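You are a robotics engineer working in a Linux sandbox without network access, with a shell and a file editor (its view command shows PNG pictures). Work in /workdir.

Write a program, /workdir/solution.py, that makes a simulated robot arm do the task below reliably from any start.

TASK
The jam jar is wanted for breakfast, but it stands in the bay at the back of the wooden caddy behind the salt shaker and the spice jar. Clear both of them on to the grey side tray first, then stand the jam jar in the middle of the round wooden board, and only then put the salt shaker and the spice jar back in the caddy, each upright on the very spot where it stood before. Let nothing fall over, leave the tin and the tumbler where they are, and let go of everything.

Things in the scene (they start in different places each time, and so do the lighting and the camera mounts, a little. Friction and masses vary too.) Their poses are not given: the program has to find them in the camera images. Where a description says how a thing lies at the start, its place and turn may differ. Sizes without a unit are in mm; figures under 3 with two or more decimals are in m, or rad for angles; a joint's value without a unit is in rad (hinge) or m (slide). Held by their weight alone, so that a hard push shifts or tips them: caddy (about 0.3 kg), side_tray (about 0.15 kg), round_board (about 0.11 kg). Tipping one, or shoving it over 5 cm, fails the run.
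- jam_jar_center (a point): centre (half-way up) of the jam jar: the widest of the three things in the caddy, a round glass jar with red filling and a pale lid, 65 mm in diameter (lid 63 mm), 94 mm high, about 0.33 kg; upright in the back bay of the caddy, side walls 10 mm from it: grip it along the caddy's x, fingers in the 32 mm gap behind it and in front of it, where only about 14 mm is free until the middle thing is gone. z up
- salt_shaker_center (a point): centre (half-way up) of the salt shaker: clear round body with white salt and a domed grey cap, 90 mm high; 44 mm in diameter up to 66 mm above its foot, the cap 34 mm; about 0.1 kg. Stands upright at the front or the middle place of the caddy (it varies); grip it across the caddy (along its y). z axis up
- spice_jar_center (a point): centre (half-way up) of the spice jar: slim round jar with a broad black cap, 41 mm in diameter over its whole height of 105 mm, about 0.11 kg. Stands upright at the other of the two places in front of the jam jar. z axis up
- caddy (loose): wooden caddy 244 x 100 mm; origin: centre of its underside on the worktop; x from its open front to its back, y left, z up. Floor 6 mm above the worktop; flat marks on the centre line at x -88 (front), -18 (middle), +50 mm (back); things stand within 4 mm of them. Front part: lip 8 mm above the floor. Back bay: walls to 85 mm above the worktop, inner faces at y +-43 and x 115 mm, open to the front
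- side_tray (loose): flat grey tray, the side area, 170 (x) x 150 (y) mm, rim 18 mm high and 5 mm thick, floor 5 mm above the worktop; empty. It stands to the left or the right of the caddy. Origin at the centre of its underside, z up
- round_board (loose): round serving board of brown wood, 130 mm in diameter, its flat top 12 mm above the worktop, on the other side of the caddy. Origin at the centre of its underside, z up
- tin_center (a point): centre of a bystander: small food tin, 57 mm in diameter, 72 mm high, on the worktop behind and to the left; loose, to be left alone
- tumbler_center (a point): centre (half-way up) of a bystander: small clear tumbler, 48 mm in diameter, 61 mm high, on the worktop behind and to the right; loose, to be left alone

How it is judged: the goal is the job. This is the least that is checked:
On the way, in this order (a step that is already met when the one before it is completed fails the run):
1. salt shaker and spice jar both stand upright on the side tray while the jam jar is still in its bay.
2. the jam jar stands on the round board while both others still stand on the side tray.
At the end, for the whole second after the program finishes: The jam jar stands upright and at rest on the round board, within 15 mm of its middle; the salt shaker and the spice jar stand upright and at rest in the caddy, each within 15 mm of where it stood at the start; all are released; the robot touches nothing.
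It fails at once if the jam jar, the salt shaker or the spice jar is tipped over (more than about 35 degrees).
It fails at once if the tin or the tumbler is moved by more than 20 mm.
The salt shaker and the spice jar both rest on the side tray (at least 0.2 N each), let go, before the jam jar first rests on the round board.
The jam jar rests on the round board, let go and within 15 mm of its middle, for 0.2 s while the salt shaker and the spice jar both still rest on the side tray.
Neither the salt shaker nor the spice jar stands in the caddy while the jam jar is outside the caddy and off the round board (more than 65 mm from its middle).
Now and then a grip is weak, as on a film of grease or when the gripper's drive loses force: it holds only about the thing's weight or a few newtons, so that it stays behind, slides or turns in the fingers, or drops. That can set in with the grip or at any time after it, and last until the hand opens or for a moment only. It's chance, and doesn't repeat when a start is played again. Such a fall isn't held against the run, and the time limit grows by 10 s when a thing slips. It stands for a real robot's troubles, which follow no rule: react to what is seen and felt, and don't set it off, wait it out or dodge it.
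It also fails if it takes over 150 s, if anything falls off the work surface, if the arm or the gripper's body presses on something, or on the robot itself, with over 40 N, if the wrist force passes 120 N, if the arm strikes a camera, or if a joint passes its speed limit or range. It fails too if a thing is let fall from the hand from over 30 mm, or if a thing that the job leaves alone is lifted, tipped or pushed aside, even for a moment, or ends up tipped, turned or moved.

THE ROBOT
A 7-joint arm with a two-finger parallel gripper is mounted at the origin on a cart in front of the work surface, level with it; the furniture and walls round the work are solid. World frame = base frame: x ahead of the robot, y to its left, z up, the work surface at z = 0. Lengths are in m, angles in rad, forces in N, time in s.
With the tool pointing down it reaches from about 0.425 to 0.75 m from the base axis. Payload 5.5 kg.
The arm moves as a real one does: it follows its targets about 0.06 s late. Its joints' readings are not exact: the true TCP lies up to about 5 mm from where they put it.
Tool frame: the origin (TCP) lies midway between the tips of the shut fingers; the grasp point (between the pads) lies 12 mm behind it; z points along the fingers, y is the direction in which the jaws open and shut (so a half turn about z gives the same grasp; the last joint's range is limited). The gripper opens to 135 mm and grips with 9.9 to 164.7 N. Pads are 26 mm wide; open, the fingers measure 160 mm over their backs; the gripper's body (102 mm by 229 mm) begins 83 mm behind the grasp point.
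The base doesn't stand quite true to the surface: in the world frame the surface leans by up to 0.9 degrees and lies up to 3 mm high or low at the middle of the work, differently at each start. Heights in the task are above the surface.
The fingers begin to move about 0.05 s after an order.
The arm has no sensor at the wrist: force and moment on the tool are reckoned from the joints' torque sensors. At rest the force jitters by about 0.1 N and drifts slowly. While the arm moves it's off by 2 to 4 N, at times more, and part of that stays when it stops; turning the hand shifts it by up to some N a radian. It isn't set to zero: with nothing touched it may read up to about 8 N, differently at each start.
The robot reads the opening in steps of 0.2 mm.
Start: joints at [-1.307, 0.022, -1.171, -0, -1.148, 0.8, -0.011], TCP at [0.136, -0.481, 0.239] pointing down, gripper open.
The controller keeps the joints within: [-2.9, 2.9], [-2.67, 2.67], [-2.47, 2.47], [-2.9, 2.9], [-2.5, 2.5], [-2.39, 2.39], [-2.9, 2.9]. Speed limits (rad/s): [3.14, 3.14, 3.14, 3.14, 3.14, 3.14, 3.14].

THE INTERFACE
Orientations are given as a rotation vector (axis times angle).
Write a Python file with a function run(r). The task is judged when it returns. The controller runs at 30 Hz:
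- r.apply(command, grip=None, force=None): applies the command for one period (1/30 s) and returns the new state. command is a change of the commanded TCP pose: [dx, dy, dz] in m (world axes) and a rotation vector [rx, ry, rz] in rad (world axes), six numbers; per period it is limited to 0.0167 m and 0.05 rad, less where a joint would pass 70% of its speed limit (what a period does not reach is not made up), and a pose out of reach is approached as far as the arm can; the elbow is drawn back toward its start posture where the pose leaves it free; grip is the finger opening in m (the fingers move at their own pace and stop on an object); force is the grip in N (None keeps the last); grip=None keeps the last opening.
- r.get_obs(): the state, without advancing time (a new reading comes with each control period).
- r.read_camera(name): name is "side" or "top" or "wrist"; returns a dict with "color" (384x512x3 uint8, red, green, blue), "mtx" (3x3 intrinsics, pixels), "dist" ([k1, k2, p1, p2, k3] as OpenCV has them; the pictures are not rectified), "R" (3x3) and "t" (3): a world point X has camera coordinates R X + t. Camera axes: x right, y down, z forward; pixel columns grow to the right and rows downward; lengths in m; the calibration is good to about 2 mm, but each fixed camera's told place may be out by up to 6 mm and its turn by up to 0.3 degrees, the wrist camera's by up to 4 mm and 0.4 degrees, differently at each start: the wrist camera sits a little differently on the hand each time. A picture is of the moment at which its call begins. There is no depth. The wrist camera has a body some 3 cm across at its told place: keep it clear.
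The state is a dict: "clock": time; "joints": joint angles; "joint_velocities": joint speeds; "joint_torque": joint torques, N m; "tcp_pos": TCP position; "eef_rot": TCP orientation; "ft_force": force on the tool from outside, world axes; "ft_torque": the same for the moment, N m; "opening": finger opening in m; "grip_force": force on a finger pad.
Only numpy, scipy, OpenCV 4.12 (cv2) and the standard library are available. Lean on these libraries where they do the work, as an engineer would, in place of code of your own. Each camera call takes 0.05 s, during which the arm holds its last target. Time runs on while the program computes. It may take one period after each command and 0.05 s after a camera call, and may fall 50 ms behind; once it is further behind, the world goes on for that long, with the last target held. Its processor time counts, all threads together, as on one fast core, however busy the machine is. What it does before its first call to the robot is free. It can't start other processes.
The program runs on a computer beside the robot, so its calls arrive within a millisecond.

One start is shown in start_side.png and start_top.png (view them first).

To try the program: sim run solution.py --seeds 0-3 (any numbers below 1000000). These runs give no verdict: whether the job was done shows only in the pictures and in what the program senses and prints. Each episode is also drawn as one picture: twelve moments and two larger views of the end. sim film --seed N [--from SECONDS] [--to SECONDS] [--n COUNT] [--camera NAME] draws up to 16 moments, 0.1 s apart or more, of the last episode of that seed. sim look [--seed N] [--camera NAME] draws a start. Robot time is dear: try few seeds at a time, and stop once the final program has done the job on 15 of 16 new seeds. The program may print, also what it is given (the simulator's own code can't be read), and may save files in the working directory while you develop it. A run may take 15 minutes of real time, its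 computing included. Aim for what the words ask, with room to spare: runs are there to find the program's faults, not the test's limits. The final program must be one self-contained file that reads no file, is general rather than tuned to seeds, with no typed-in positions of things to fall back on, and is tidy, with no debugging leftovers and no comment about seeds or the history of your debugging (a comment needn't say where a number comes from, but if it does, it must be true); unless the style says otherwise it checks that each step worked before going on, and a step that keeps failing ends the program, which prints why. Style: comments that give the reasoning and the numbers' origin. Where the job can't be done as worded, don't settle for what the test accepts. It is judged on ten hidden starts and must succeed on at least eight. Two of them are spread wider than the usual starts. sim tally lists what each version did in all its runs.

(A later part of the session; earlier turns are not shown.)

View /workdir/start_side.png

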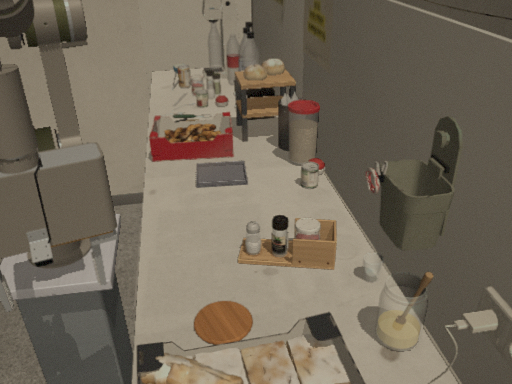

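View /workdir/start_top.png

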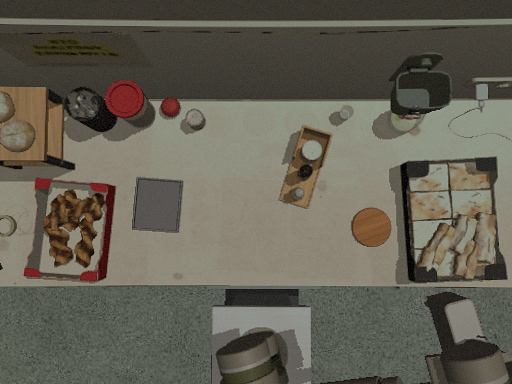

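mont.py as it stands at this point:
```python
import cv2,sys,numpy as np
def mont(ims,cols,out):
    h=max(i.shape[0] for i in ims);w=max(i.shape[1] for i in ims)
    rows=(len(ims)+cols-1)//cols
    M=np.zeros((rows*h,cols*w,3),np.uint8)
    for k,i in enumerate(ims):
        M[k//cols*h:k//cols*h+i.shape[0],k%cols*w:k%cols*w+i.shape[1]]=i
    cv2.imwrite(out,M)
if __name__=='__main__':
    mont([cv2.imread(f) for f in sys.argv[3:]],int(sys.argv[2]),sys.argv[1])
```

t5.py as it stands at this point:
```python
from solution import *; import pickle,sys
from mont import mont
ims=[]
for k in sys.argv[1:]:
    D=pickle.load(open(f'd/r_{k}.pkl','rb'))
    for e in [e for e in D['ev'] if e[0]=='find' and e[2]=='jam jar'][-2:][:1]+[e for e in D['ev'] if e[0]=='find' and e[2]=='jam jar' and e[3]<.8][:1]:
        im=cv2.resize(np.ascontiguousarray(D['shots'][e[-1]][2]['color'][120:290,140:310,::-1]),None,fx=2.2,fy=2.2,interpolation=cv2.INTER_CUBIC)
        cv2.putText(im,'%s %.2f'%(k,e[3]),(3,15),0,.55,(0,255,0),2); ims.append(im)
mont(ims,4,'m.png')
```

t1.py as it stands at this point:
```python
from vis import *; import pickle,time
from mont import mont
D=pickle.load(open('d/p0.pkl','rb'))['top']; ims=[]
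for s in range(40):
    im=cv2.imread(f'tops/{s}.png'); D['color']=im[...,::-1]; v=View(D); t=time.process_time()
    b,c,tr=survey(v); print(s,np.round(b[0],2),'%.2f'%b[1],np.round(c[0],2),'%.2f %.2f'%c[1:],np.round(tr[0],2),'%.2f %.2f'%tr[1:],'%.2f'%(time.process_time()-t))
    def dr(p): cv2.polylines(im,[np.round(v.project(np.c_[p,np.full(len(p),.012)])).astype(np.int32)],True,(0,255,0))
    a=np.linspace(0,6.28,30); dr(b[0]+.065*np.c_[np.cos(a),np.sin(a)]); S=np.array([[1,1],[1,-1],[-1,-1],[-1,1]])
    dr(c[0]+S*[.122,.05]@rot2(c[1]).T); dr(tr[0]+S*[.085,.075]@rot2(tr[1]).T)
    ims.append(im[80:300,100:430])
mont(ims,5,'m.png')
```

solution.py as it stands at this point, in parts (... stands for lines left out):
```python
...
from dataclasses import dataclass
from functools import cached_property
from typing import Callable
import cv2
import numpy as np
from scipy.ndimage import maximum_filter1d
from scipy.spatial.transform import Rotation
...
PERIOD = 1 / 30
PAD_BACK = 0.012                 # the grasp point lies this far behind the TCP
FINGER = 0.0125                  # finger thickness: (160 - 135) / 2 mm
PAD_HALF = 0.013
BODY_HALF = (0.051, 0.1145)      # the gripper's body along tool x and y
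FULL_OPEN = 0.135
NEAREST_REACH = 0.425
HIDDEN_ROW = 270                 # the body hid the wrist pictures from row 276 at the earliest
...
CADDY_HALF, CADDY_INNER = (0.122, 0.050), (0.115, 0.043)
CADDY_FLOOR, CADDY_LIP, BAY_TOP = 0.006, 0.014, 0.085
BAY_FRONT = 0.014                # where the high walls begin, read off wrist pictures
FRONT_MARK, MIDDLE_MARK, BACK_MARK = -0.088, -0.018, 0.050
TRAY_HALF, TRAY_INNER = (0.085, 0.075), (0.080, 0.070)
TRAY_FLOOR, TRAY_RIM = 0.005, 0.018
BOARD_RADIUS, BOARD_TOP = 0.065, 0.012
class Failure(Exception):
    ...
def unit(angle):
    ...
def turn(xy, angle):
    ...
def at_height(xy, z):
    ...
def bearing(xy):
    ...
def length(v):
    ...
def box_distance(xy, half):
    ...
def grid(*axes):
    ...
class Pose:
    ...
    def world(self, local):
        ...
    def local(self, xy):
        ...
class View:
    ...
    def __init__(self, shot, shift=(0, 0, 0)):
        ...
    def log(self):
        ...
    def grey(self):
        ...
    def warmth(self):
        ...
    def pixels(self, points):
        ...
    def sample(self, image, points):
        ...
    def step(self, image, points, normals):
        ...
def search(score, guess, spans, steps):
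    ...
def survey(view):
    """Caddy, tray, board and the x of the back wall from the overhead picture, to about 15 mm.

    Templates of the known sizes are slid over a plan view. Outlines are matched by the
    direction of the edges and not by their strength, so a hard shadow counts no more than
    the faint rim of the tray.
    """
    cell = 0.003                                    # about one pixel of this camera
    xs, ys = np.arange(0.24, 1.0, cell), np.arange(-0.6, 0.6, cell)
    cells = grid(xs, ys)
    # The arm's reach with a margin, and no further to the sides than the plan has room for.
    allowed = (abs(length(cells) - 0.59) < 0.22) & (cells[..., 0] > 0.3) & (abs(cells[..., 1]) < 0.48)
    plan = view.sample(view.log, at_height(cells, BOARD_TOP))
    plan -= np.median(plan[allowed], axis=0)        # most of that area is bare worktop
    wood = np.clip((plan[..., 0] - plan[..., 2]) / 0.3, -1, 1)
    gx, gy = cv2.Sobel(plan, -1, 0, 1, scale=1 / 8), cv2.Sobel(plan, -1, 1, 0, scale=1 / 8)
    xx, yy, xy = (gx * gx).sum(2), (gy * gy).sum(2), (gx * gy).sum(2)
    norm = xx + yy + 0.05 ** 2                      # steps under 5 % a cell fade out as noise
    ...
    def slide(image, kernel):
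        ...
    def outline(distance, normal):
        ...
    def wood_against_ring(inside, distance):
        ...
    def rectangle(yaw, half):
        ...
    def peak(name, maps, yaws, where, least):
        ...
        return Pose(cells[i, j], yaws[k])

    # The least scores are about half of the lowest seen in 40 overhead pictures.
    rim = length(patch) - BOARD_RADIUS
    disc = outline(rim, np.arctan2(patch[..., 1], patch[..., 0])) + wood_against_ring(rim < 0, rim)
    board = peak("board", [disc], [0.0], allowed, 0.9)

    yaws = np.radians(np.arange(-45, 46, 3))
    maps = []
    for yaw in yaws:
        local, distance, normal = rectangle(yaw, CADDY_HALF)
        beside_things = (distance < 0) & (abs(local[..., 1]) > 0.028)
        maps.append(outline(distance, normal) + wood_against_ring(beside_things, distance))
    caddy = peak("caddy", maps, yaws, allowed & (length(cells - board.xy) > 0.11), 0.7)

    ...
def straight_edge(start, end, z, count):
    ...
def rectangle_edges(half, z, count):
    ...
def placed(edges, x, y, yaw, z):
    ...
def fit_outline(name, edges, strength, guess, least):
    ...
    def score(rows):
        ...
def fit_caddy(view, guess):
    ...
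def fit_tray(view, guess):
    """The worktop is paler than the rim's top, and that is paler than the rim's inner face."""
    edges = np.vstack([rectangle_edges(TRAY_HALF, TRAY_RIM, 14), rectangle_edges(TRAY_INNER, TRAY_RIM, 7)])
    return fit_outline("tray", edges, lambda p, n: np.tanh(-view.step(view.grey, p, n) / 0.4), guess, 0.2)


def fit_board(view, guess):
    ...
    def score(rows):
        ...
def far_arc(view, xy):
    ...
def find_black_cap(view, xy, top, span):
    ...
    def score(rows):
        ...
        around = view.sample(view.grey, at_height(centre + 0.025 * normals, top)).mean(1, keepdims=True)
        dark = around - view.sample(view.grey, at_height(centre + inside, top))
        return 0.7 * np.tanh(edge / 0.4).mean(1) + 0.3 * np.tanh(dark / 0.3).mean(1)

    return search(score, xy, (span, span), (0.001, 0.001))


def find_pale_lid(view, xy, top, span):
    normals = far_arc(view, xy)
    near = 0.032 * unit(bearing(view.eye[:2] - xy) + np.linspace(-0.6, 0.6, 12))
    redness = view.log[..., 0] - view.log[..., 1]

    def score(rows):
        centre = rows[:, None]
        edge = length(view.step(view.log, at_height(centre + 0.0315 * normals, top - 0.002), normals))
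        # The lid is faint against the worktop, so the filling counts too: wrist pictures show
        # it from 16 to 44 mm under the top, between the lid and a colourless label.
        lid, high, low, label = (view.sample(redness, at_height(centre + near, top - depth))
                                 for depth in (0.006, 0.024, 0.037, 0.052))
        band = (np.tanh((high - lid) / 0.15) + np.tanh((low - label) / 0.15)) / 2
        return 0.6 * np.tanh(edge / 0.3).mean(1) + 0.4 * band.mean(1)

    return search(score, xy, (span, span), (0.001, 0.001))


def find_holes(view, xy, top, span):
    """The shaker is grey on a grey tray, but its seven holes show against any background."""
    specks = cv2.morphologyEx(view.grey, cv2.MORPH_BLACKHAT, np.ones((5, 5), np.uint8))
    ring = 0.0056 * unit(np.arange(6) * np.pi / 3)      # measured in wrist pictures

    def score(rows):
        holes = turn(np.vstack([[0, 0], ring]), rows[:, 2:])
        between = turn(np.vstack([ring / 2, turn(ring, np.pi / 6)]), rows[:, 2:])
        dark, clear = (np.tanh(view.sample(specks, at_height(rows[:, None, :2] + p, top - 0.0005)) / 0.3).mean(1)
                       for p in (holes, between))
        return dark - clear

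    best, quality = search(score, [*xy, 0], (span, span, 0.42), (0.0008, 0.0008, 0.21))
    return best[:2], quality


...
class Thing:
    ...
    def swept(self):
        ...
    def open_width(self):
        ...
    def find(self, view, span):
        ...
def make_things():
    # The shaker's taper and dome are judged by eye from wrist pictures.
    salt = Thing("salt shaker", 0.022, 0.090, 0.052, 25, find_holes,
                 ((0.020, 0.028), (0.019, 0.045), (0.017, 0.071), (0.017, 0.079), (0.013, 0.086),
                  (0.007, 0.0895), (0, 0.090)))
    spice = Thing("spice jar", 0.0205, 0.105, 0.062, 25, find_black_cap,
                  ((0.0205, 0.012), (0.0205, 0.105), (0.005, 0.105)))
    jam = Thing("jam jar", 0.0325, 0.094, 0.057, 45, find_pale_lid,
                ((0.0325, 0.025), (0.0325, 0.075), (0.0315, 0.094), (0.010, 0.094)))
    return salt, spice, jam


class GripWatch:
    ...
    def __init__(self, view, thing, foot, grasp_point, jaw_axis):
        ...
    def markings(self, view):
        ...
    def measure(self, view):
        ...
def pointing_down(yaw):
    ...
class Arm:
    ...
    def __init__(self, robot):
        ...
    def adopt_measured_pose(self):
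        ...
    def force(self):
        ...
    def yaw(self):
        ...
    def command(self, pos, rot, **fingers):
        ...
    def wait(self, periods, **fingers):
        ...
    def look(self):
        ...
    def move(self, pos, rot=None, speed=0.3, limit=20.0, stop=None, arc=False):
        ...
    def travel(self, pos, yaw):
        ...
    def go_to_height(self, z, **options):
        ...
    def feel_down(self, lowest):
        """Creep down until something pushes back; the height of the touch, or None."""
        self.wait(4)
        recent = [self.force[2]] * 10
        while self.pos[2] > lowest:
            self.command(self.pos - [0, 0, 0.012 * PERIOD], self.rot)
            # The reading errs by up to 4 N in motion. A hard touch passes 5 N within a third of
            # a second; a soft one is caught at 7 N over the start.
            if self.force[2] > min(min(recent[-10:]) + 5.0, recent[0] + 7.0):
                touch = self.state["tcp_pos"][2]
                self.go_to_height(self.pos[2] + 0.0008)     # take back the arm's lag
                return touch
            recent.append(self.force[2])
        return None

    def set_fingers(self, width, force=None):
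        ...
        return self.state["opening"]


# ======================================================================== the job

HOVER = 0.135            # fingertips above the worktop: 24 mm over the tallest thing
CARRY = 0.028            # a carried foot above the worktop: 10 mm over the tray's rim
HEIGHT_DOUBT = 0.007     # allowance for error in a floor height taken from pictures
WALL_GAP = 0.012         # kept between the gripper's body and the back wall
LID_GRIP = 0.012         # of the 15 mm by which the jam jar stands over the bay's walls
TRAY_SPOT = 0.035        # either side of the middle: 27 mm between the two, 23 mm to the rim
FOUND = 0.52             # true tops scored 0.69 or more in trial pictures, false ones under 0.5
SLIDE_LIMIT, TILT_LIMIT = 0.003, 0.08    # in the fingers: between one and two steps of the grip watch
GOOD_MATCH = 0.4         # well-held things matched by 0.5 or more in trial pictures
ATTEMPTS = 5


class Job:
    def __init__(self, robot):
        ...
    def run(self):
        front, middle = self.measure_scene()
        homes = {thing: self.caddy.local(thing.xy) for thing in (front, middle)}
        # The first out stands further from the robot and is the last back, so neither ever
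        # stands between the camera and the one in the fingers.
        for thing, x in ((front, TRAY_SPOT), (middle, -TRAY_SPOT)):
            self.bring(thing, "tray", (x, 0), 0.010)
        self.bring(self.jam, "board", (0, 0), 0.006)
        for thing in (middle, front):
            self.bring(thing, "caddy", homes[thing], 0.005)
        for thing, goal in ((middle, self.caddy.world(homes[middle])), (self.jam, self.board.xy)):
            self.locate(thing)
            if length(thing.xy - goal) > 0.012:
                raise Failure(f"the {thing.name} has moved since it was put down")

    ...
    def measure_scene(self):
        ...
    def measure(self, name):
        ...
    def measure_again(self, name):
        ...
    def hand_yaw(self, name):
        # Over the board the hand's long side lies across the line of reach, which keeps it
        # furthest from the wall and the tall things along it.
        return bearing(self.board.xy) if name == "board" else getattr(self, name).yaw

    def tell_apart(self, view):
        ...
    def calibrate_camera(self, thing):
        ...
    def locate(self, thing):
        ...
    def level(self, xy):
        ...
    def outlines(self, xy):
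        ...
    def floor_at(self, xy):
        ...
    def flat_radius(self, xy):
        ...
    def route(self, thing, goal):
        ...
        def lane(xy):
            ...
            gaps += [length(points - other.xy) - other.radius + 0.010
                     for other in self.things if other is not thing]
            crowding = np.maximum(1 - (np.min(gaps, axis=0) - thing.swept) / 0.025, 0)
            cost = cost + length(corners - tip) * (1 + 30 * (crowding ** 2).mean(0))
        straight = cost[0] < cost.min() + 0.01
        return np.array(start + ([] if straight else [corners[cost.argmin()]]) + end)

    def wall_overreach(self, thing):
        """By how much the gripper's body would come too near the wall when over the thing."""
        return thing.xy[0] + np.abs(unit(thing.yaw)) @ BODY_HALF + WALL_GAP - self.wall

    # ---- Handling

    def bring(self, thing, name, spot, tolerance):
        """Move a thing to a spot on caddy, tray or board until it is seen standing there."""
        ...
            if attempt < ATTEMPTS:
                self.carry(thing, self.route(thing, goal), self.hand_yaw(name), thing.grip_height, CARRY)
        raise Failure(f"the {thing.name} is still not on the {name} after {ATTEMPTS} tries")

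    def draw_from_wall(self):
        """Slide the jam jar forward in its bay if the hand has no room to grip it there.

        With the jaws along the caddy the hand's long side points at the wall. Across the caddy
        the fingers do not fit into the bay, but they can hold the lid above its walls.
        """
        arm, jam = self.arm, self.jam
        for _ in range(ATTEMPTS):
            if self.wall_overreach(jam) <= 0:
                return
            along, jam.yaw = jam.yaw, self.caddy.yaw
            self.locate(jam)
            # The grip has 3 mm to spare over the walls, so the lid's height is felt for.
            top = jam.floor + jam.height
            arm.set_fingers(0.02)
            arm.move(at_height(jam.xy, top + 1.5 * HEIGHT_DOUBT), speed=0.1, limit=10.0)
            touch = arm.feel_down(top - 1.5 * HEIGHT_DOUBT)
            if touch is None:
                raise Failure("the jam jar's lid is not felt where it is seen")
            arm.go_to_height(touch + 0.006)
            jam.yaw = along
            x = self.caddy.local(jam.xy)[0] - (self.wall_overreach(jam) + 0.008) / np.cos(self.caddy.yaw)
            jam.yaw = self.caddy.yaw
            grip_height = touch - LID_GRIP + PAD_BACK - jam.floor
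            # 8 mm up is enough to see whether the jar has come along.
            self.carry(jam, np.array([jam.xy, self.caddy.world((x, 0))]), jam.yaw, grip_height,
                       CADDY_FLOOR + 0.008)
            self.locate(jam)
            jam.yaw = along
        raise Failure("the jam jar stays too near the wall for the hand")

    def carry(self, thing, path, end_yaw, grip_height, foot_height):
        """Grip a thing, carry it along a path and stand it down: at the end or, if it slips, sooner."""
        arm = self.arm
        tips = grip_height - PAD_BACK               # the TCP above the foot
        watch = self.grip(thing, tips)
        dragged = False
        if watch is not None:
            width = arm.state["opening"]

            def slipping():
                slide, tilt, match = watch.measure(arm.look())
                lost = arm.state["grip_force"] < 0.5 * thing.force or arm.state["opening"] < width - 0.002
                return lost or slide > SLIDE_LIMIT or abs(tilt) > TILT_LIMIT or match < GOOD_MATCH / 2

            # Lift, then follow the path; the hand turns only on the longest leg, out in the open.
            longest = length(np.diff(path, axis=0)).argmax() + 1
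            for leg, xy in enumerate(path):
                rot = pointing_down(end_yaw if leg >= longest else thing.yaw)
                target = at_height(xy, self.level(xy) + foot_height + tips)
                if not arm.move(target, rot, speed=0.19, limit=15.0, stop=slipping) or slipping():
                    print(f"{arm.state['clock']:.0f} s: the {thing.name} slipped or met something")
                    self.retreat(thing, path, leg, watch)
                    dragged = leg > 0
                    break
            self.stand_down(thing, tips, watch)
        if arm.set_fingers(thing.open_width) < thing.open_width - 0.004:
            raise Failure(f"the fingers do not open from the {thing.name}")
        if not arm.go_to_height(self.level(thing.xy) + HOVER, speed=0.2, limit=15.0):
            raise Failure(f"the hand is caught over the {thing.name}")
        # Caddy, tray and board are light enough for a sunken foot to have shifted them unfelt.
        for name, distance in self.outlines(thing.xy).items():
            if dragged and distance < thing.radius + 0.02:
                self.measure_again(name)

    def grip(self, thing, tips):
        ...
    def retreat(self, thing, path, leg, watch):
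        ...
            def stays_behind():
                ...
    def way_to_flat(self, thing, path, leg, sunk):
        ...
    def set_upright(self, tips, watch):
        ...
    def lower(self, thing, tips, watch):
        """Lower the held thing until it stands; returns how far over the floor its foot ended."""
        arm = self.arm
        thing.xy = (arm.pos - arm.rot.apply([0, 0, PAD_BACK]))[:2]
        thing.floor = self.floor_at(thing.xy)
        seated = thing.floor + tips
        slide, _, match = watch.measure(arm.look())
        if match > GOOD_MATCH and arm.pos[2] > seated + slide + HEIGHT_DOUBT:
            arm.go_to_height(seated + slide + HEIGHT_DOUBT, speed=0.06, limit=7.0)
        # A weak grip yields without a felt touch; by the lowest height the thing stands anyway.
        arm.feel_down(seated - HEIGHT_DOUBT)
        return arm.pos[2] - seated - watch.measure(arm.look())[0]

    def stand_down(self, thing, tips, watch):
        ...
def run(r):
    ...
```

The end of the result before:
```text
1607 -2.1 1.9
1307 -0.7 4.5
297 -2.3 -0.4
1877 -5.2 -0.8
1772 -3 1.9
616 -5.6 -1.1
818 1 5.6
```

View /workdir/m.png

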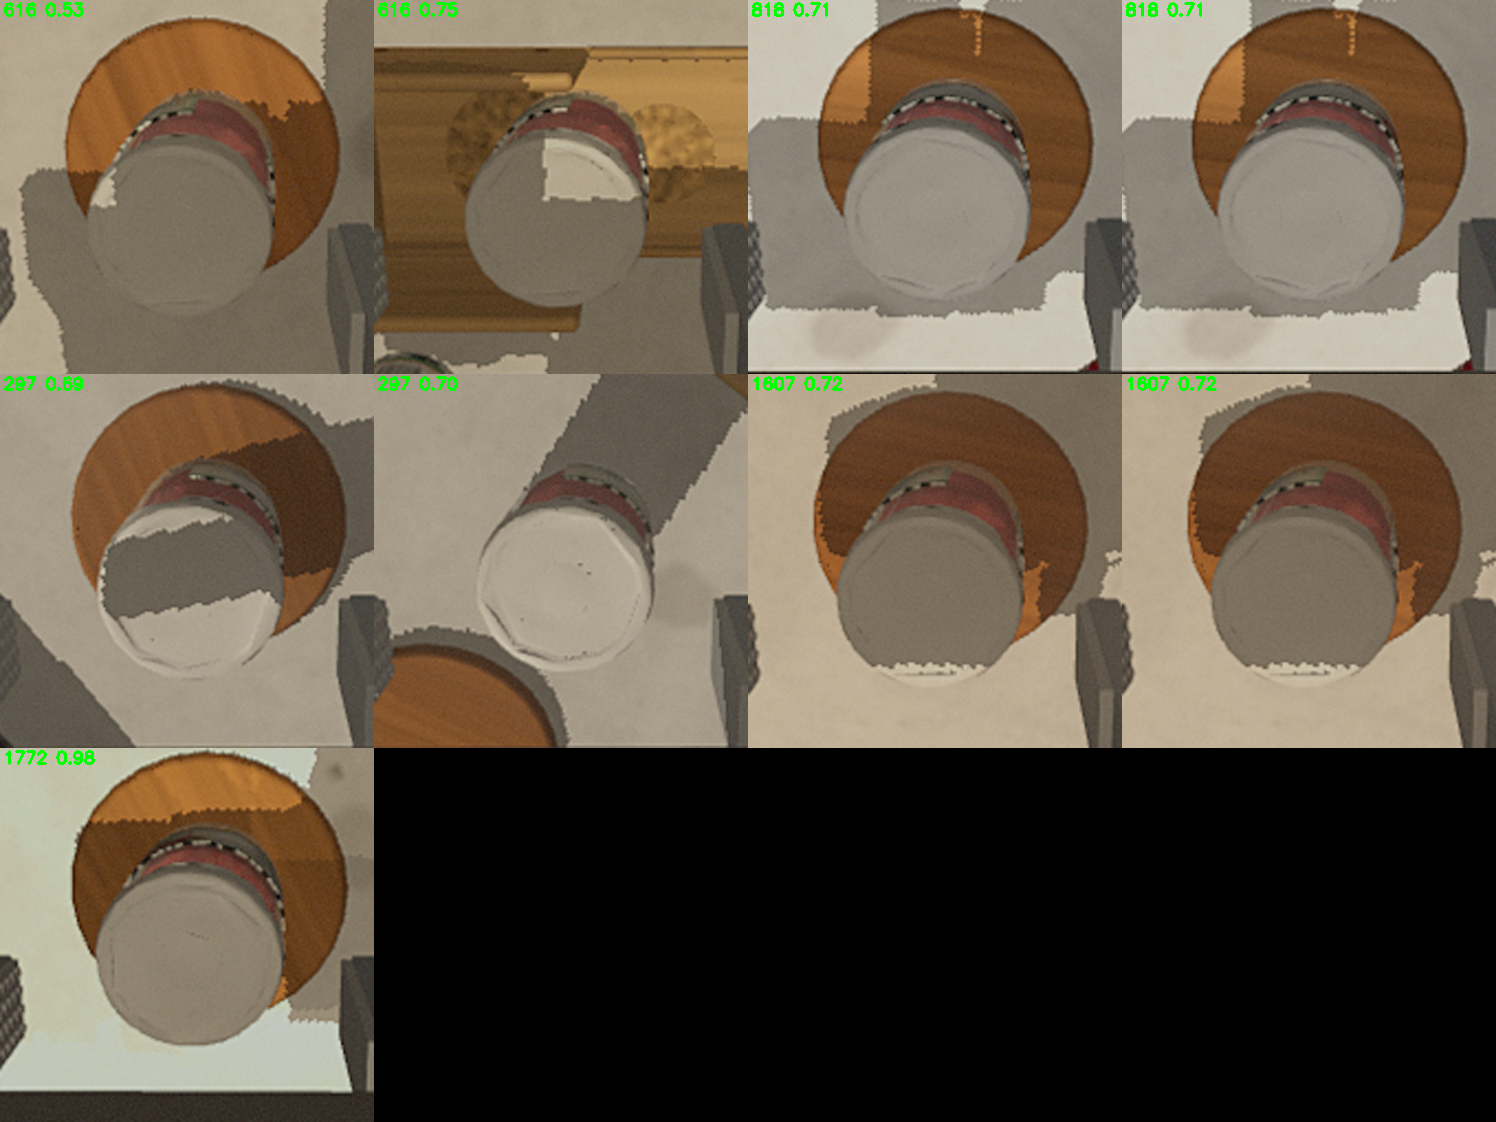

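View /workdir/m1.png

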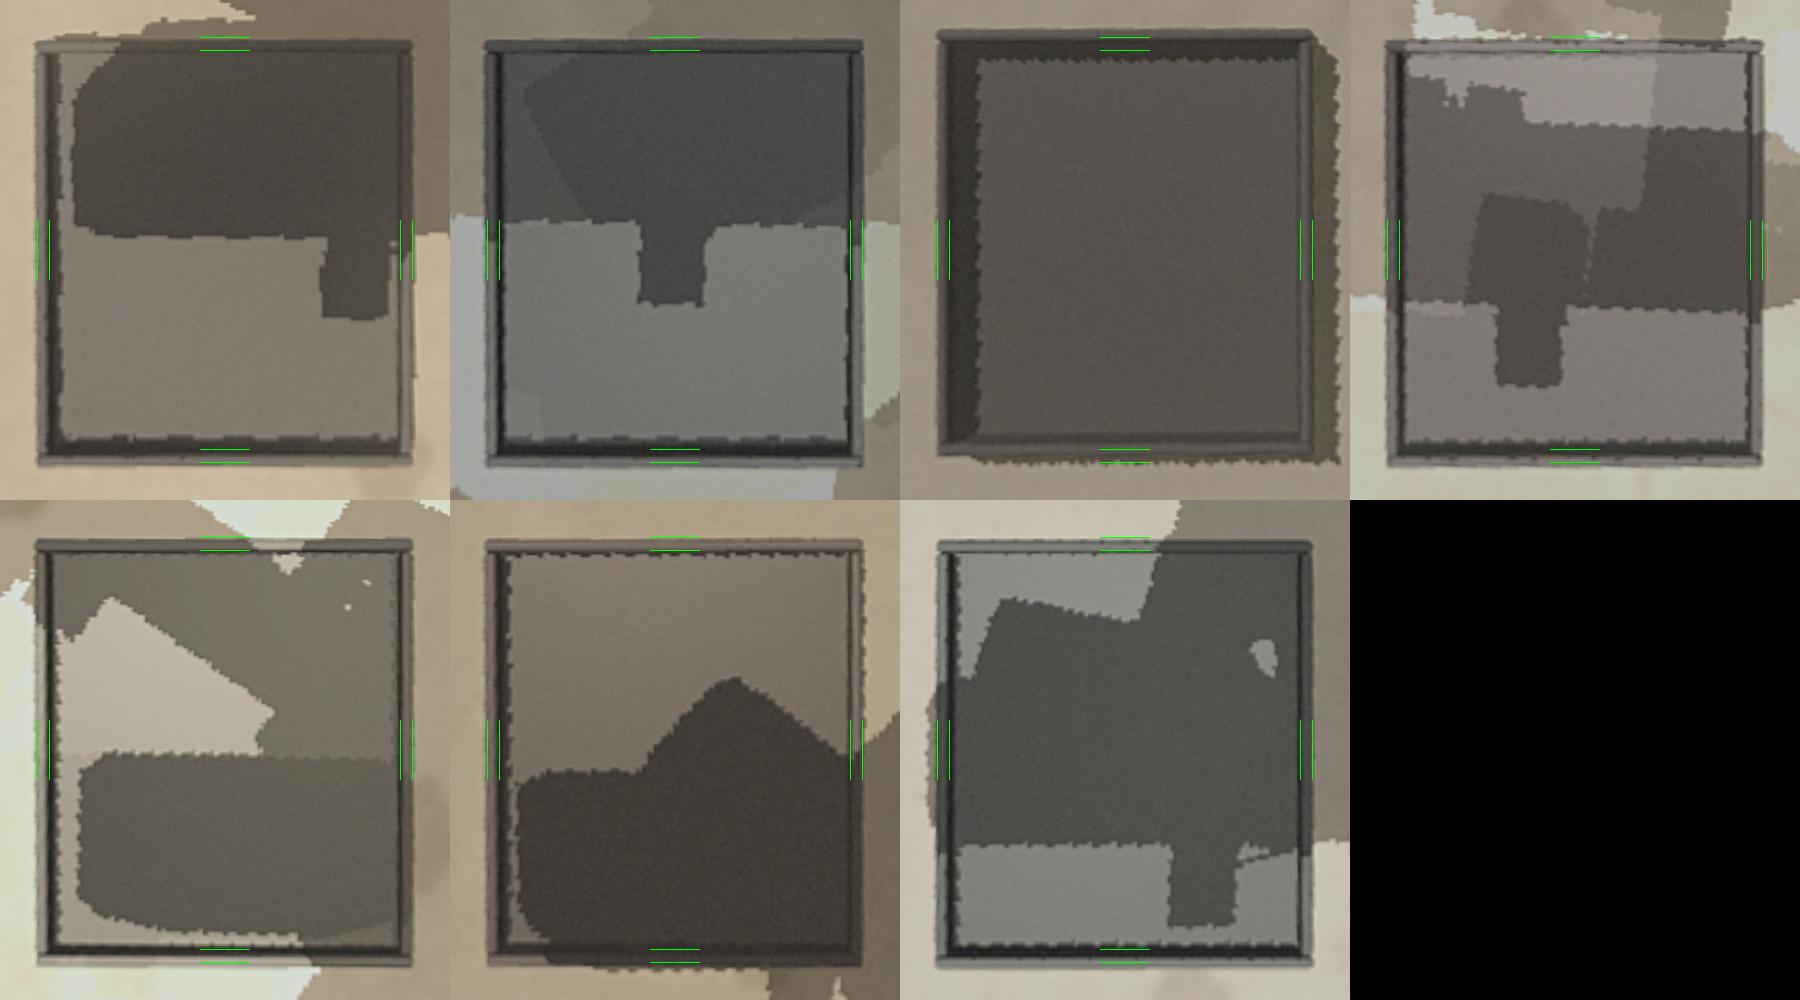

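```bash
cd /workdir; python3 - <<'E'
s=open('solution.py').read()
def rep(a,b):
    global s
    assert s.count(a)==1,a
    s=s.replace(a,b)
rep('''    return fit_outline("tray", edges, lambda p, n: np.tanh(-view.step(view.grey, p, n) / 0.4), guess, 0.2)
''','''    tray = fit_outline("tray", edges, lambda p, n: np.tanh(-view.step(view.grey, p, n) / 0.4), guess, 0.2)
    tray.z -= 0.004      # against touch-downs, this fit came out 2 to 5 mm high
    return tray
''')
a=s.index("def find_pale_lid("); b=s.index("def find_holes(")
s=s[:a]+'''def find_jam_jar(view, xy, top, span):
    """The lid can vanish against the worktop, so the jar's sides and its filling count too."""
    to_eye = view.eye[:2] - xy
    normals = far_arc(view, xy)
    grazing = np.arccos(0.032 / max(length(to_eye), 0.04))  # where the line of sight touches the side
    sides = unit(bearing(to_eye) + np.repeat([-grazing, grazing], 8))
    side_heights = top - np.tile(np.linspace(0.015, 0.06, 8), 2)
    near = 0.032 * unit(bearing(to_eye) + np.linspace(-0.6, 0.6, 12))
    redness = view.log[..., 0] - view.log[..., 1]

    def score(rows):
        centre = rows[:, None]
        rim = length(view.step(view.log, at_height(centre + 0.0315 * normals, top - 0.002), normals))
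        side = length(view.step(view.log, at_height(centre + 0.032 * sides, side_heights), sides))
        # Wrist pictures show the filling from 16 to 44 mm under the top, between lid and label.
        lid, high, low, label = (view.sample(redness, at_height(centre + near, top - depth))
                                 for depth in (0.006, 0.024, 0.037, 0.052))
        band = (np.tanh((high - lid) / 0.15) + np.tanh((low - label) / 0.15)) / 2
        return 0.4 * np.tanh(rim / 0.25).mean(1) + 0.2 * np.tanh(side / 0.3).mean(1) + 0.4 * band.mean(1)

    return search(score, xy, (span, span), (0.001, 0.001))


'''+s[b:]
rep("45, find_pale_lid","45, find_jam_jar")
rep('''                self.go_to_height(self.pos[2] + 0.0008)     # take back the arm's lag
''','''                # The arm lags, so its target is already too deep: ease off until the push is gone.
                for _ in range(8):
                    self.command(self.pos + [0, 0, 0.0004], self.rot)
                    if self.force[2] < recent[0] + 4.0:
                        break
''')
rep("HEIGHT_DOUBT = 0.007 ","HEIGHT_DOUBT = 0.008 ")
rep("top + 1.5 * HEIGHT_DOUBT)","top + 0.012)")
rep("top - 1.5 * HEIGHT_DOUBT)","top - 0.012)")
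rep("            # The grip has 3 mm to spare over the walls, so the lid's height is felt for.\n",
"            # The grip has 3 mm to spare over the walls, so the lid's height is felt for, within\n            # the floor's doubt plus 4 mm for the camera's place along the hand.\n")
rep('''        # A weak grip yields without a felt touch; by the lowest height the thing stands anyway.
        arm.feel_down(seated - HEIGHT_DOUBT)
''','''        # A weak grip yields without a felt touch; by the lowest height the thing stands anyway.
        # In the bay the floor is the one it came from, and the fingers may be just over the walls.
        in_bay = self.outlines(thing.xy)["caddy"] < 0 and self.caddy.local(thing.xy)[0] > BAY_FRONT - PAD_HALF
        arm.feel_down(seated - (0.0015 if in_bay else HEIGHT_DOUBT))
''')
rep("speed=0.2, limit=15.0):\n            raise Failure(f\"the hand is caught","speed=0.2, limit=35.0):\n            raise Failure(f\"the hand is caught")
open('solution.py','w').write(s)
E
cat > t6.py <<'E'
from solution import *; import pickle,sys
for k in sys.argv[1:]:
    D=pickle.load(open(f'd/r_{k}.pkl','rb')); out=[]
    for e in D['ev']:
        if e[0]=='find' and e[2]=='jam jar':
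            _,_,c,o=D['shots'][e[-1]]; v=View(c); p=o['tcp_pos']; z=p[2]-.135+.1+(.006 if e is not None and abs(p[1])>.18 else 0)
            xy,q=find_jam_jar(v,p[:2],z,.012); xw,qw=find_jam_jar(v,p[:2]+[.02,.02],z,.06)
            f=max(find_jam_jar(v,xy+.04*unit(a),z,.012)[1] for a in np.arange(8)*.785)
            out.append('%.2f/%.2f(%.0f,w%.0f)'%(q,f,1e3*length(xy-p[:2]),1e3*length(xw-xy)))
    print(k,*out)
E
python3 t6.py 616 818 297 1607 1772 1307 1877
```

```text
616 0.96/0.31(9,w1) 0.95/0.33(7,w0) 0.77/0.32(7,w1) 0.65/0.39(7,w2) 0.65/0.41(8,w3)
818 0.93/0.34(2,w0) 0.80/0.37(1,w0) 0.79/0.37(1,w0)
297 0.85/0.37(5,w2) 0.73/0.22(3,w0) 0.79/0.39(1,w1) 0.80/0.40(2,w1)
1607 0.85/0.34(9,w0) 0.77/0.39(5,w1) 0.76/0.38(5,w1)
1772 0.94/0.35(6,w1) 0.98/0.40(1,w1) 0.98/0.40(2,w1)
1307 0.92/0.35(9,w1) 0.91/0.36(4,w0) 0.95/0.41(4,w0) 0.94/0.42(4,w0) 0.87/0.39(4,w1) 0.87/0.41(4,w0)
1877 0.86/0.33(7,w1)
```

```bash
cd /workdir; python3 - <<'E'
s=open('solution.py').read()
s=s.replace("np.arange(0.24, 1.0, cell)","np.arange(0.18, 1.0, cell)").replace("(cells[..., 0] > 0.3)","(cells[..., 0] > 0.27)")
s=s.replace("# The arm's reach with a margin, and no further to the sides than the plan has room for.","# The arm's reach with a margin, and no nearer to the plan's border than a template fits.")
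s=s.replace("true tops scored 0.69 or more","true tops scored 0.65 or more")
open('solution.py','w').write(s)
E
for s in $(seq 40 99); do f=$(sim look --seed $s --camera top | awk '{print $2}'); mv $f tops/$s.png; done
cat > t7.py <<'E'
from solution import *; import pickle
from mont import mont
D=pickle.load(open('d/p0.pkl','rb'))['top']; ims=[]; worst=[]
for s in range(100):
    im=cv2.imread(f'tops/{s}.png'); D['color']=im[...,::-1].copy(); v=View(D)
    J=Job.__new__(Job); J.salt,J.spice,J.jam=J.things=make_things(); J.caddy,J.tray,J.board,J.wall=survey(v)
    def dr(p,c=(0,255,0),cl=True): cv2.polylines(im,[np.round(v.pixels(at_height(np.array(p),.012))).astype(np.int32)],cl,c)
    S=np.array([[1,1],[1,-1],[-1,-1],[-1,1]]); dr(J.caddy.world(S*CADDY_HALF)); dr(J.tray.world(S*TRAY_HALF)); dr(J.board.xy+.065*unit(np.linspace(0,6.3,30))); dr([[J.wall,-.2],[J.wall,.2]])
    f,m=J.salt,J.spice; hf,hm=J.caddy.world((-.084,0)),J.caddy.world((-.018,0)); f.xy,m.xy,J.jam.xy=hf,hm,J.caddy.world((.05,0)); w=[]
    for t,g in[(f,J.tray.world((.035,0))),(m,J.tray.world((-.035,0))),(J.jam,J.board.xy),(m,hm),(f,hf)]:
        p=J.route(t,g); dr(p,(0,0,255),False); P=np.vstack([np.linspace(a,b,40) for a,b in zip(p[:-1],p[1:])])
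        Q=P[40:] if t is J.jam else P
        g1=box_distance(J.caddy.local(Q)-(.068,0),(.054,.05)).min()-t.radius; g2=min(length(P-o.xy).min()-o.radius for o in J.things if o is not t)-t.radius
        w.append((g1,g2,length(P).min(),length(P).max(),length(np.diff(p,axis=0)).sum())); t.xy=g
    worst.append(w)
    if s>=40: ims.append(im[80:300,100:430])
w=np.array(worst); print((w.min(0)*1e3).round(),(w.max(0)*1e3).round(),sep='\n')
mont(ims,6,'m.png')
E
python3 t7.py
```

View /workdir/m.png

```text
[[ 38.  23. 422. 477. 168.]
 [ 11.  15. 392. 497. 190.]
 [ 34. 102. 418. 563. 323.]
 [ 11.  21. 392. 497. 190.]
 [ 38.  23. 422. 477. 168.]]
[[ 76.  24. 617. 745. 460.]
 [ 12.  15. 655. 686. 507.]
 [ 34. 408. 627. 746. 468.]
 [ 12.  28. 655. 686. 507.]
 [ 76.  24. 617. 745. 460.]]
```

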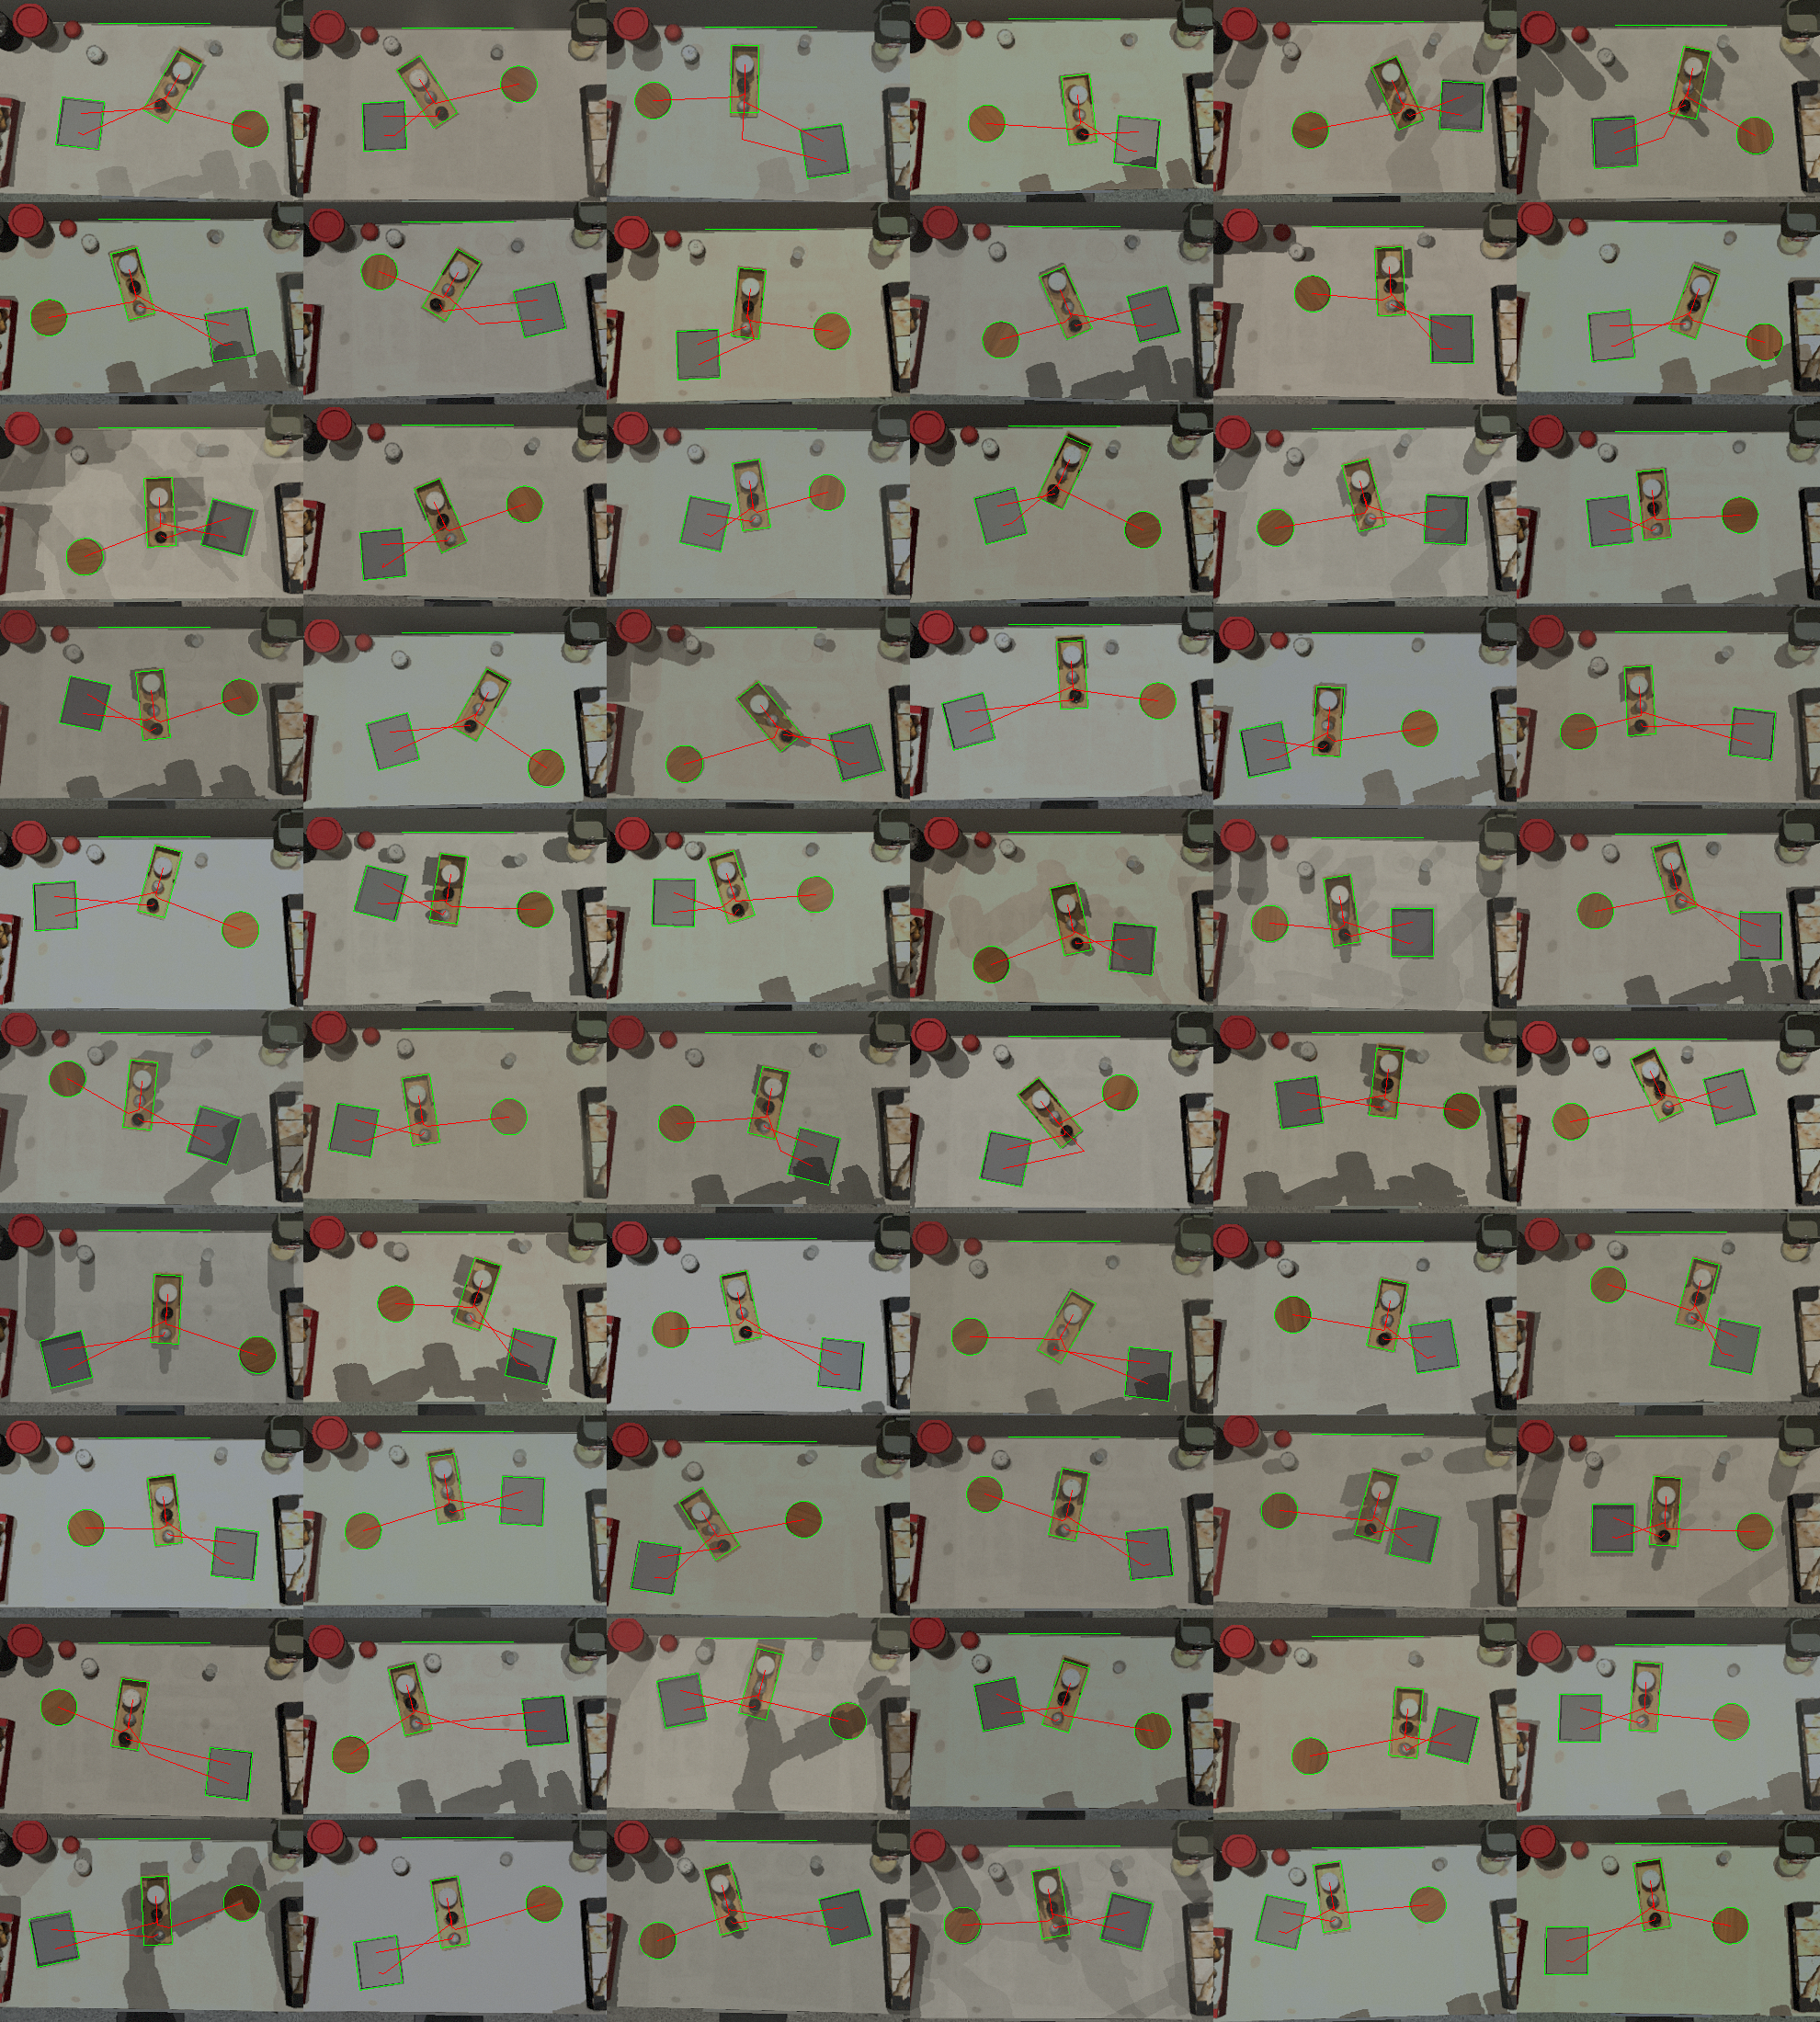

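```bash
cd /workdir; cat > t8.py <<'E'
from solution import *; import pickle
D=pickle.load(open('d/s_551.pkl','rb'))
def tri(a,b):
    P=[];X=[]
    for c,p in((D['top'],a),(D['side'],b)):
        X.append(cv2.undistortPoints(np.array([[p]],float)/1.9,c['mtx'],c['dist'])[0,0]); P.append(np.c_[c['R'],c['t']])
    h=cv2.triangulatePoints(P[0],P[1],X[0],X[1])[:,0]; return (h[:3]/h[3]).round(3)
red=tri((236,185),(1564-973,192)); print('red lid',red,'cane',tri((772,234),(1697-973,335)),'bin corner',tri((750,212),(1706-973,335)),'spoon',tri((765,232),(1794-973,528)),'crate',tri((205,352),(1422-973,238)))
C=pickle.load(open('d/p0.pkl','rb'))['top']; R=[]
for s in range(100):
    C['color']=cv2.imread(f'tops/{s}.png')[...,::-1].copy(); c,t,b,w=survey(View(C)); sh=np.array([.83-w,0])
    def gap(xy,yaw,p): return box_distance(Pose(xy+sh,yaw).local(np.array(p))-(.017,0),(.051,.1145))
    R.append((s,*[1e3*(gap(xy,y,p)-r) for p,r in((red[:2],.056),((.70,-.47),.02)) for xy,y in((t.world((.035,0)),t.yaw),(b.xy,bearing(b.xy)))],length(t.world((.035,0))+sh)*1e3,length(b.xy+sh)*1e3,length(t.world((-.035,0))+sh)*1e3))
R=np.array(R).round(); np.set_printoptions(suppress=True)
for k in range(1,5): print(k,R[R[:,k].argsort()[:3]][:,[0,k]].tolist())
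print(R[:,5:].max(0),R[:,5:].min(0),R[R[:,7].argmin()])
E
python3 t8.py
```

```text
red lid [0.777 0.396 0.205] cane [ 0.693 -0.392  0.349] bin corner [ 0.722 -0.364  0.334] spoon [ 0.775 -0.457  0.152] crate [0.53  0.46  0.097]
1 [[6.0, -14.0], [30.0, -9.0], [65.0, 1.0]]
2 [[70.0, 17.0], [36.0, 37.0], [47.0, 40.0]]
3 [[0.0, 39.0], [89.0, 48.0], [44.0, 57.0]]
4 [[39.0, 39.0], [34.0, 64.0], [94.0, 75.0]]
[724. 731. 665.] [466. 432. 397.] [ 72. 508. 164. 262. 653. 466. 583. 397.]
```

```bash
cd /workdir; python3 - <<'E'
s=open('solution.py').read()
def rep(a,b):
    global s
    assert s.count(a)==1,a
    s=s.replace(a,b)
rep('''        # Over the board the hand's long side lies across the line of reach, which keeps it
        # furthest from the wall and the tall things along it.
        return bearing(self.board.xy) if name == "board" else getattr(self, name).yaw
''','''        # Over tray and board the hand's long side lies across the line of reach, which keeps it
        # furthest from the wall and the tall things along it.
        return self.caddy.yaw if name == "caddy" else bearing(getattr(self, name).xy)
''')
rep('''        # The first out stands further from the robot and is the last back, so neither ever
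        # stands between the camera and the one in the fingers.
        for thing, x in ((front, TRAY_SPOT), (middle, -TRAY_SPOT)):
            self.bring(thing, "tray", (x, 0), 0.010)
''','''        # On the tray they stand one behind the other, clear of the jaws. The first out stands
        # further off and is the last back, so neither ever hides the one in the fingers.
        outward = TRAY_SPOT * unit(self.hand_yaw("tray") - self.tray.yaw)
        for thing, spot in ((front, outward), (middle, -outward)):
            self.bring(thing, "tray", spot, 0.010)
''')
rep("either side of the middle: 27 mm between the two, 23 mm to the rim","either side of the middle: 27 mm between the two, 13 mm or more to the rim")
rep("    yaws = np.radians(np.arange(-45, 46, 3))\n","    yaws = np.radians(np.arange(-57, 58, 3))        # both face the robot more or less\n")
rep('''        With the jaws along the caddy the hand's long side points at the wall. Across the caddy
        the fingers do not fit into the bay, but they can hold the lid above its walls.
''','''        With the jaws along the caddy the hand's long side points at the wall. Turned parallel to
        the wall (yaw 0) the fingers do not fit into the bay, but they can hold the lid above it.
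''')
a=s.index("        for _ in range(ATTEMPTS):\n            if self.wall_overreach"); b=s.index("    def carry(")
s=s[:a]+'''        along = jam.yaw
        for _ in range(ATTEMPTS):
            if self.wall_overreach(jam.xy, along) <= 0:
                jam.yaw = along
                return
            jam.yaw = 0.0
            self.locate(jam)
            # The grip has 3 mm to spare over the walls, so the lid's height is felt for, within
            # the floor's doubt plus 4 mm for the camera's place along the hand.
            top, doubt = jam.floor + jam.height, HEIGHT_DOUBT + 0.004
            arm.set_fingers(0.02)
            arm.move(at_height(jam.xy, top + doubt), speed=0.1, limit=10.0)
            touch = arm.feel_down(top - doubt)
            if touch is None:
                raise Failure("the jam jar's lid is not felt where it is seen")
            arm.go_to_height(touch + 0.006)
            # 8 mm further than needed; and 8 mm up, enough to see whether the jar comes along.
            pull = (max(self.wall_overreach(jam.xy, along), 0) + 0.008) / np.cos(self.caddy.yaw)
            goal = self.caddy.world((self.caddy.local(jam.xy)[0] - pull, 0))
            grip_height = touch - LID_GRIP + PAD_BACK - jam.floor
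            self.carry(jam, np.array([jam.xy, goal]), 0.0, grip_height, CADDY_FLOOR + 0.008)
            self.locate(jam)
        raise Failure("the jam jar stays too near the wall for the hand")

'''+s[b:]
rep('''    def wall_overreach(self, thing):
        """By how much the gripper's body would come too near the wall when over the thing."""
        return thing.xy[0] + np.abs(unit(thing.yaw)) @ BODY_HALF''','''    def wall_overreach(self, xy, yaw):
        """By how much the gripper's body would come too near the wall at this pose."""
        return xy[0] + np.abs(unit(yaw)) @ BODY_HALF''')
open('solution.py','w').write(s)
E
cat solution.py rec.py > dev.py; for s in 0 62 72 70; do sim run dev.py --seeds $s; done
```

```text
seed 0: ran (82.53 s, 1.34 s of it while the program computed)
  peaks (forces smoothed over 0.04 s; joint_speed as a share of its limit): {'wrist_N': 12.65, 'joint_speed': 0.57}
  printed:
    t 11.8 cam [ 5.2 -0.4  0. ] wall 0.827 ('caddy', array([657.8, -78.5]), -4.8, -2.3) ('tray', array([ 597.6, -301.2]), 7.9, -4.0) ('board', array([550.5, 236.3]), 0.0, 4.5) [('salt shaker', array([-85.5,  -1.4])), ('spice jar', array([-18.6,   0.6]))]
    23 s: the salt shaker stands on the tray, 0.7 mm from its spot
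    34 s: the spice jar stands on the tray, 0.7 mm from its spot
    56 s: the jam jar stands on the board, 0.8 mm from its spot
    68 s: the spice jar stands on the caddy, 0.7 mm from its spot
    79 s: the salt shaker stands on the caddy, 0.5 mm from its spot
    Done.
    find [('sal', 0.97), ('sal', 0.94), ('sal', 0.95), ('sal', 0.96), ('spi', 1.0), ('spi', 0.99), ('jam', 0.9), ('jam', 0.89), ('jam', 0.89), ('jam', 0.87), ('spi', 0.99), ('spi', 1.0), ('sal', 0.97), ('sal', 0.95), ('spi', 1.0), ('jam', 0.88)]
    touch [-0.7, 0.3, 7.0, None, -3.2, 0.1, 0.9]
    min match [['sal', 0.97], ['spi', 0.89], ['jam', 0.95], ['jam', 0.96], ['spi', 0.91], ['sal', 0.96]]
    saved 2129
seed 0 drawn, picture: /workdir/pics/film_17_0.png
1 run
seed 62: ran (40.53 s, 1.02 s of it while the program computed)
  peaks (forces smoothed over 0.04 s; joint_speed as a share of its limit): {'wrist_N': 67.84, 'joint_speed': 0.61}
  printed:
    t 12.1 cam [4.1 1.  0. ] wall 0.830 ('caddy', array([504.9, 130.2]), -2.8, -3.0) ('tray', array([405.9, 349.9]), 12.2, -6.6) ('board', array([ 484.3, -197.2]), 0.0, 4.0) [('spice jar', array([-87.6,   2.3])), ('salt shaker', array([-13.7,  -1. ]))]
    22 s: the spice jar stands on the tray, 0.9 mm from its spot
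    33 s: the salt shaker stands on the tray, 1.1 mm from its spot
    39 s: the fingers met something beside the jam jar
    Stopped: the hand is caught over the jam jar.
    find [('spi', 0.99), ('spi', 1.0), ('spi', 0.99), ('spi', 1.0), ('sal', 0.97), ('sal', 0.96), ('jam', 0.47), ('jam', 0.98), ('jam', 0.98)]
    touch [-0.3, -0.2]
    min match [['spi', 0.84], ['sal', 0.79]]
    saved 727
seed 62 drawn, picture: /workdir/pics/film_18_62.png
1 run
seed 72: ran (71.38 s, 0.8 s of it while the program computed)
  peaks (forces smoothed over 0.04 s; joint_speed as a share of its limit): {'wrist_N': 14.85, 'joint_speed': 0.55}
  printed:
    t 10.8 cam [ 0.2 -0.6  0. ] wall 0.826 ('caddy', array([570.2, -56.4]), -10.7, -1.1) ('tray', array([ 384.6, -218.6]), -13.8, 0.1) ('board', array([497., 272.]), 0.0, -0.5) [('salt shaker', array([-85.3,   2. ])), ('spice jar', array([-18.4,   1.5]))]
    21 s: the salt shaker stands on the tray, 0.4 mm from its spot
    32 s: the spice jar stands on the tray, 0.5 mm from its spot
    46 s: the jam jar stands on the board, 1.0 mm from its spot
    58 s: the spice jar stands on the caddy, 0.3 mm from its spot
    68 s: the salt shaker stands on the caddy, 0.3 mm from its spot
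    Done.
    find [('sal', 0.97), ('sal', 0.93), ('sal', 0.96), ('sal', 0.97), ('spi', 0.99), ('spi', 1.0), ('jam', 0.96), ('jam', 0.76), ('spi', 1.0), ('spi', 0.99), ('sal', 0.97), ('sal', 0.97), ('spi', 0.99), ('jam', 0.75)]
    touch [0.0, 0.9, 0.8, -0.2, 0.4]
    min match [['sal', 0.89], ['spi', 0.88], ['jam', 0.58], ['spi', 0.88], ['sal', 0.93]]
    saved 1100
seed 72 drawn, picture: /workdir/pics/film_19_72.png
1 run
seed 70: ran (76.21 s, 1.51 s of it while the program computed)
  peaks (forces smoothed over 0.04 s; joint_speed as a share of its limit): {'wrist_N': 12.77, 'joint_speed': 0.51}
  printed:
    t 12.2 cam [2.2 3.7 0. ] wall 0.829 ('caddy', array([595.8,  16.6]), -6.3, -4.9) ('tray', array([ 462.6, -247.6]), -16.1, -7.8) ('board', array([651.5, 279. ]), 0.0, 1.0) [('spice jar', array([-88.5,  -5. ])), ('salt shaker', array([-18.6,  -1.4]))]
    23 s: the spice jar stands on the tray, 1.0 mm from its spot
    35 s: the salt shaker stands on the tray, 0.6 mm from its spot
    49 s: the jam jar stands on the board, 1.5 mm from its spot
    62 s: the salt shaker stands on the caddy, 1.3 mm from its spot
    72 s: the spice jar stands on the caddy, 1.0 mm from its spot
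    Done.
    find [('spi', 0.98), ('spi', 0.99), ('spi', 0.98), ('spi', 0.97), ('sal', 0.92), ('sal', 0.96), ('jam', 0.93), ('jam', 0.89), ('sal', 0.95), ('sal', 0.96), ('spi', 0.97), ('spi', 0.98), ('sal', 0.92), ('jam', 0.91)]
    touch [-0.0, -0.8, -2.7, 1.2, 0.8]
    min match [['spi', 0.88], ['sal', 0.88], ['jam', 0.87], ['sal', 0.9], ['spi', 0.88]]
    saved 1640
seed 70 drawn, picture: /workdir/pics/film_20_70.png
1 run
```

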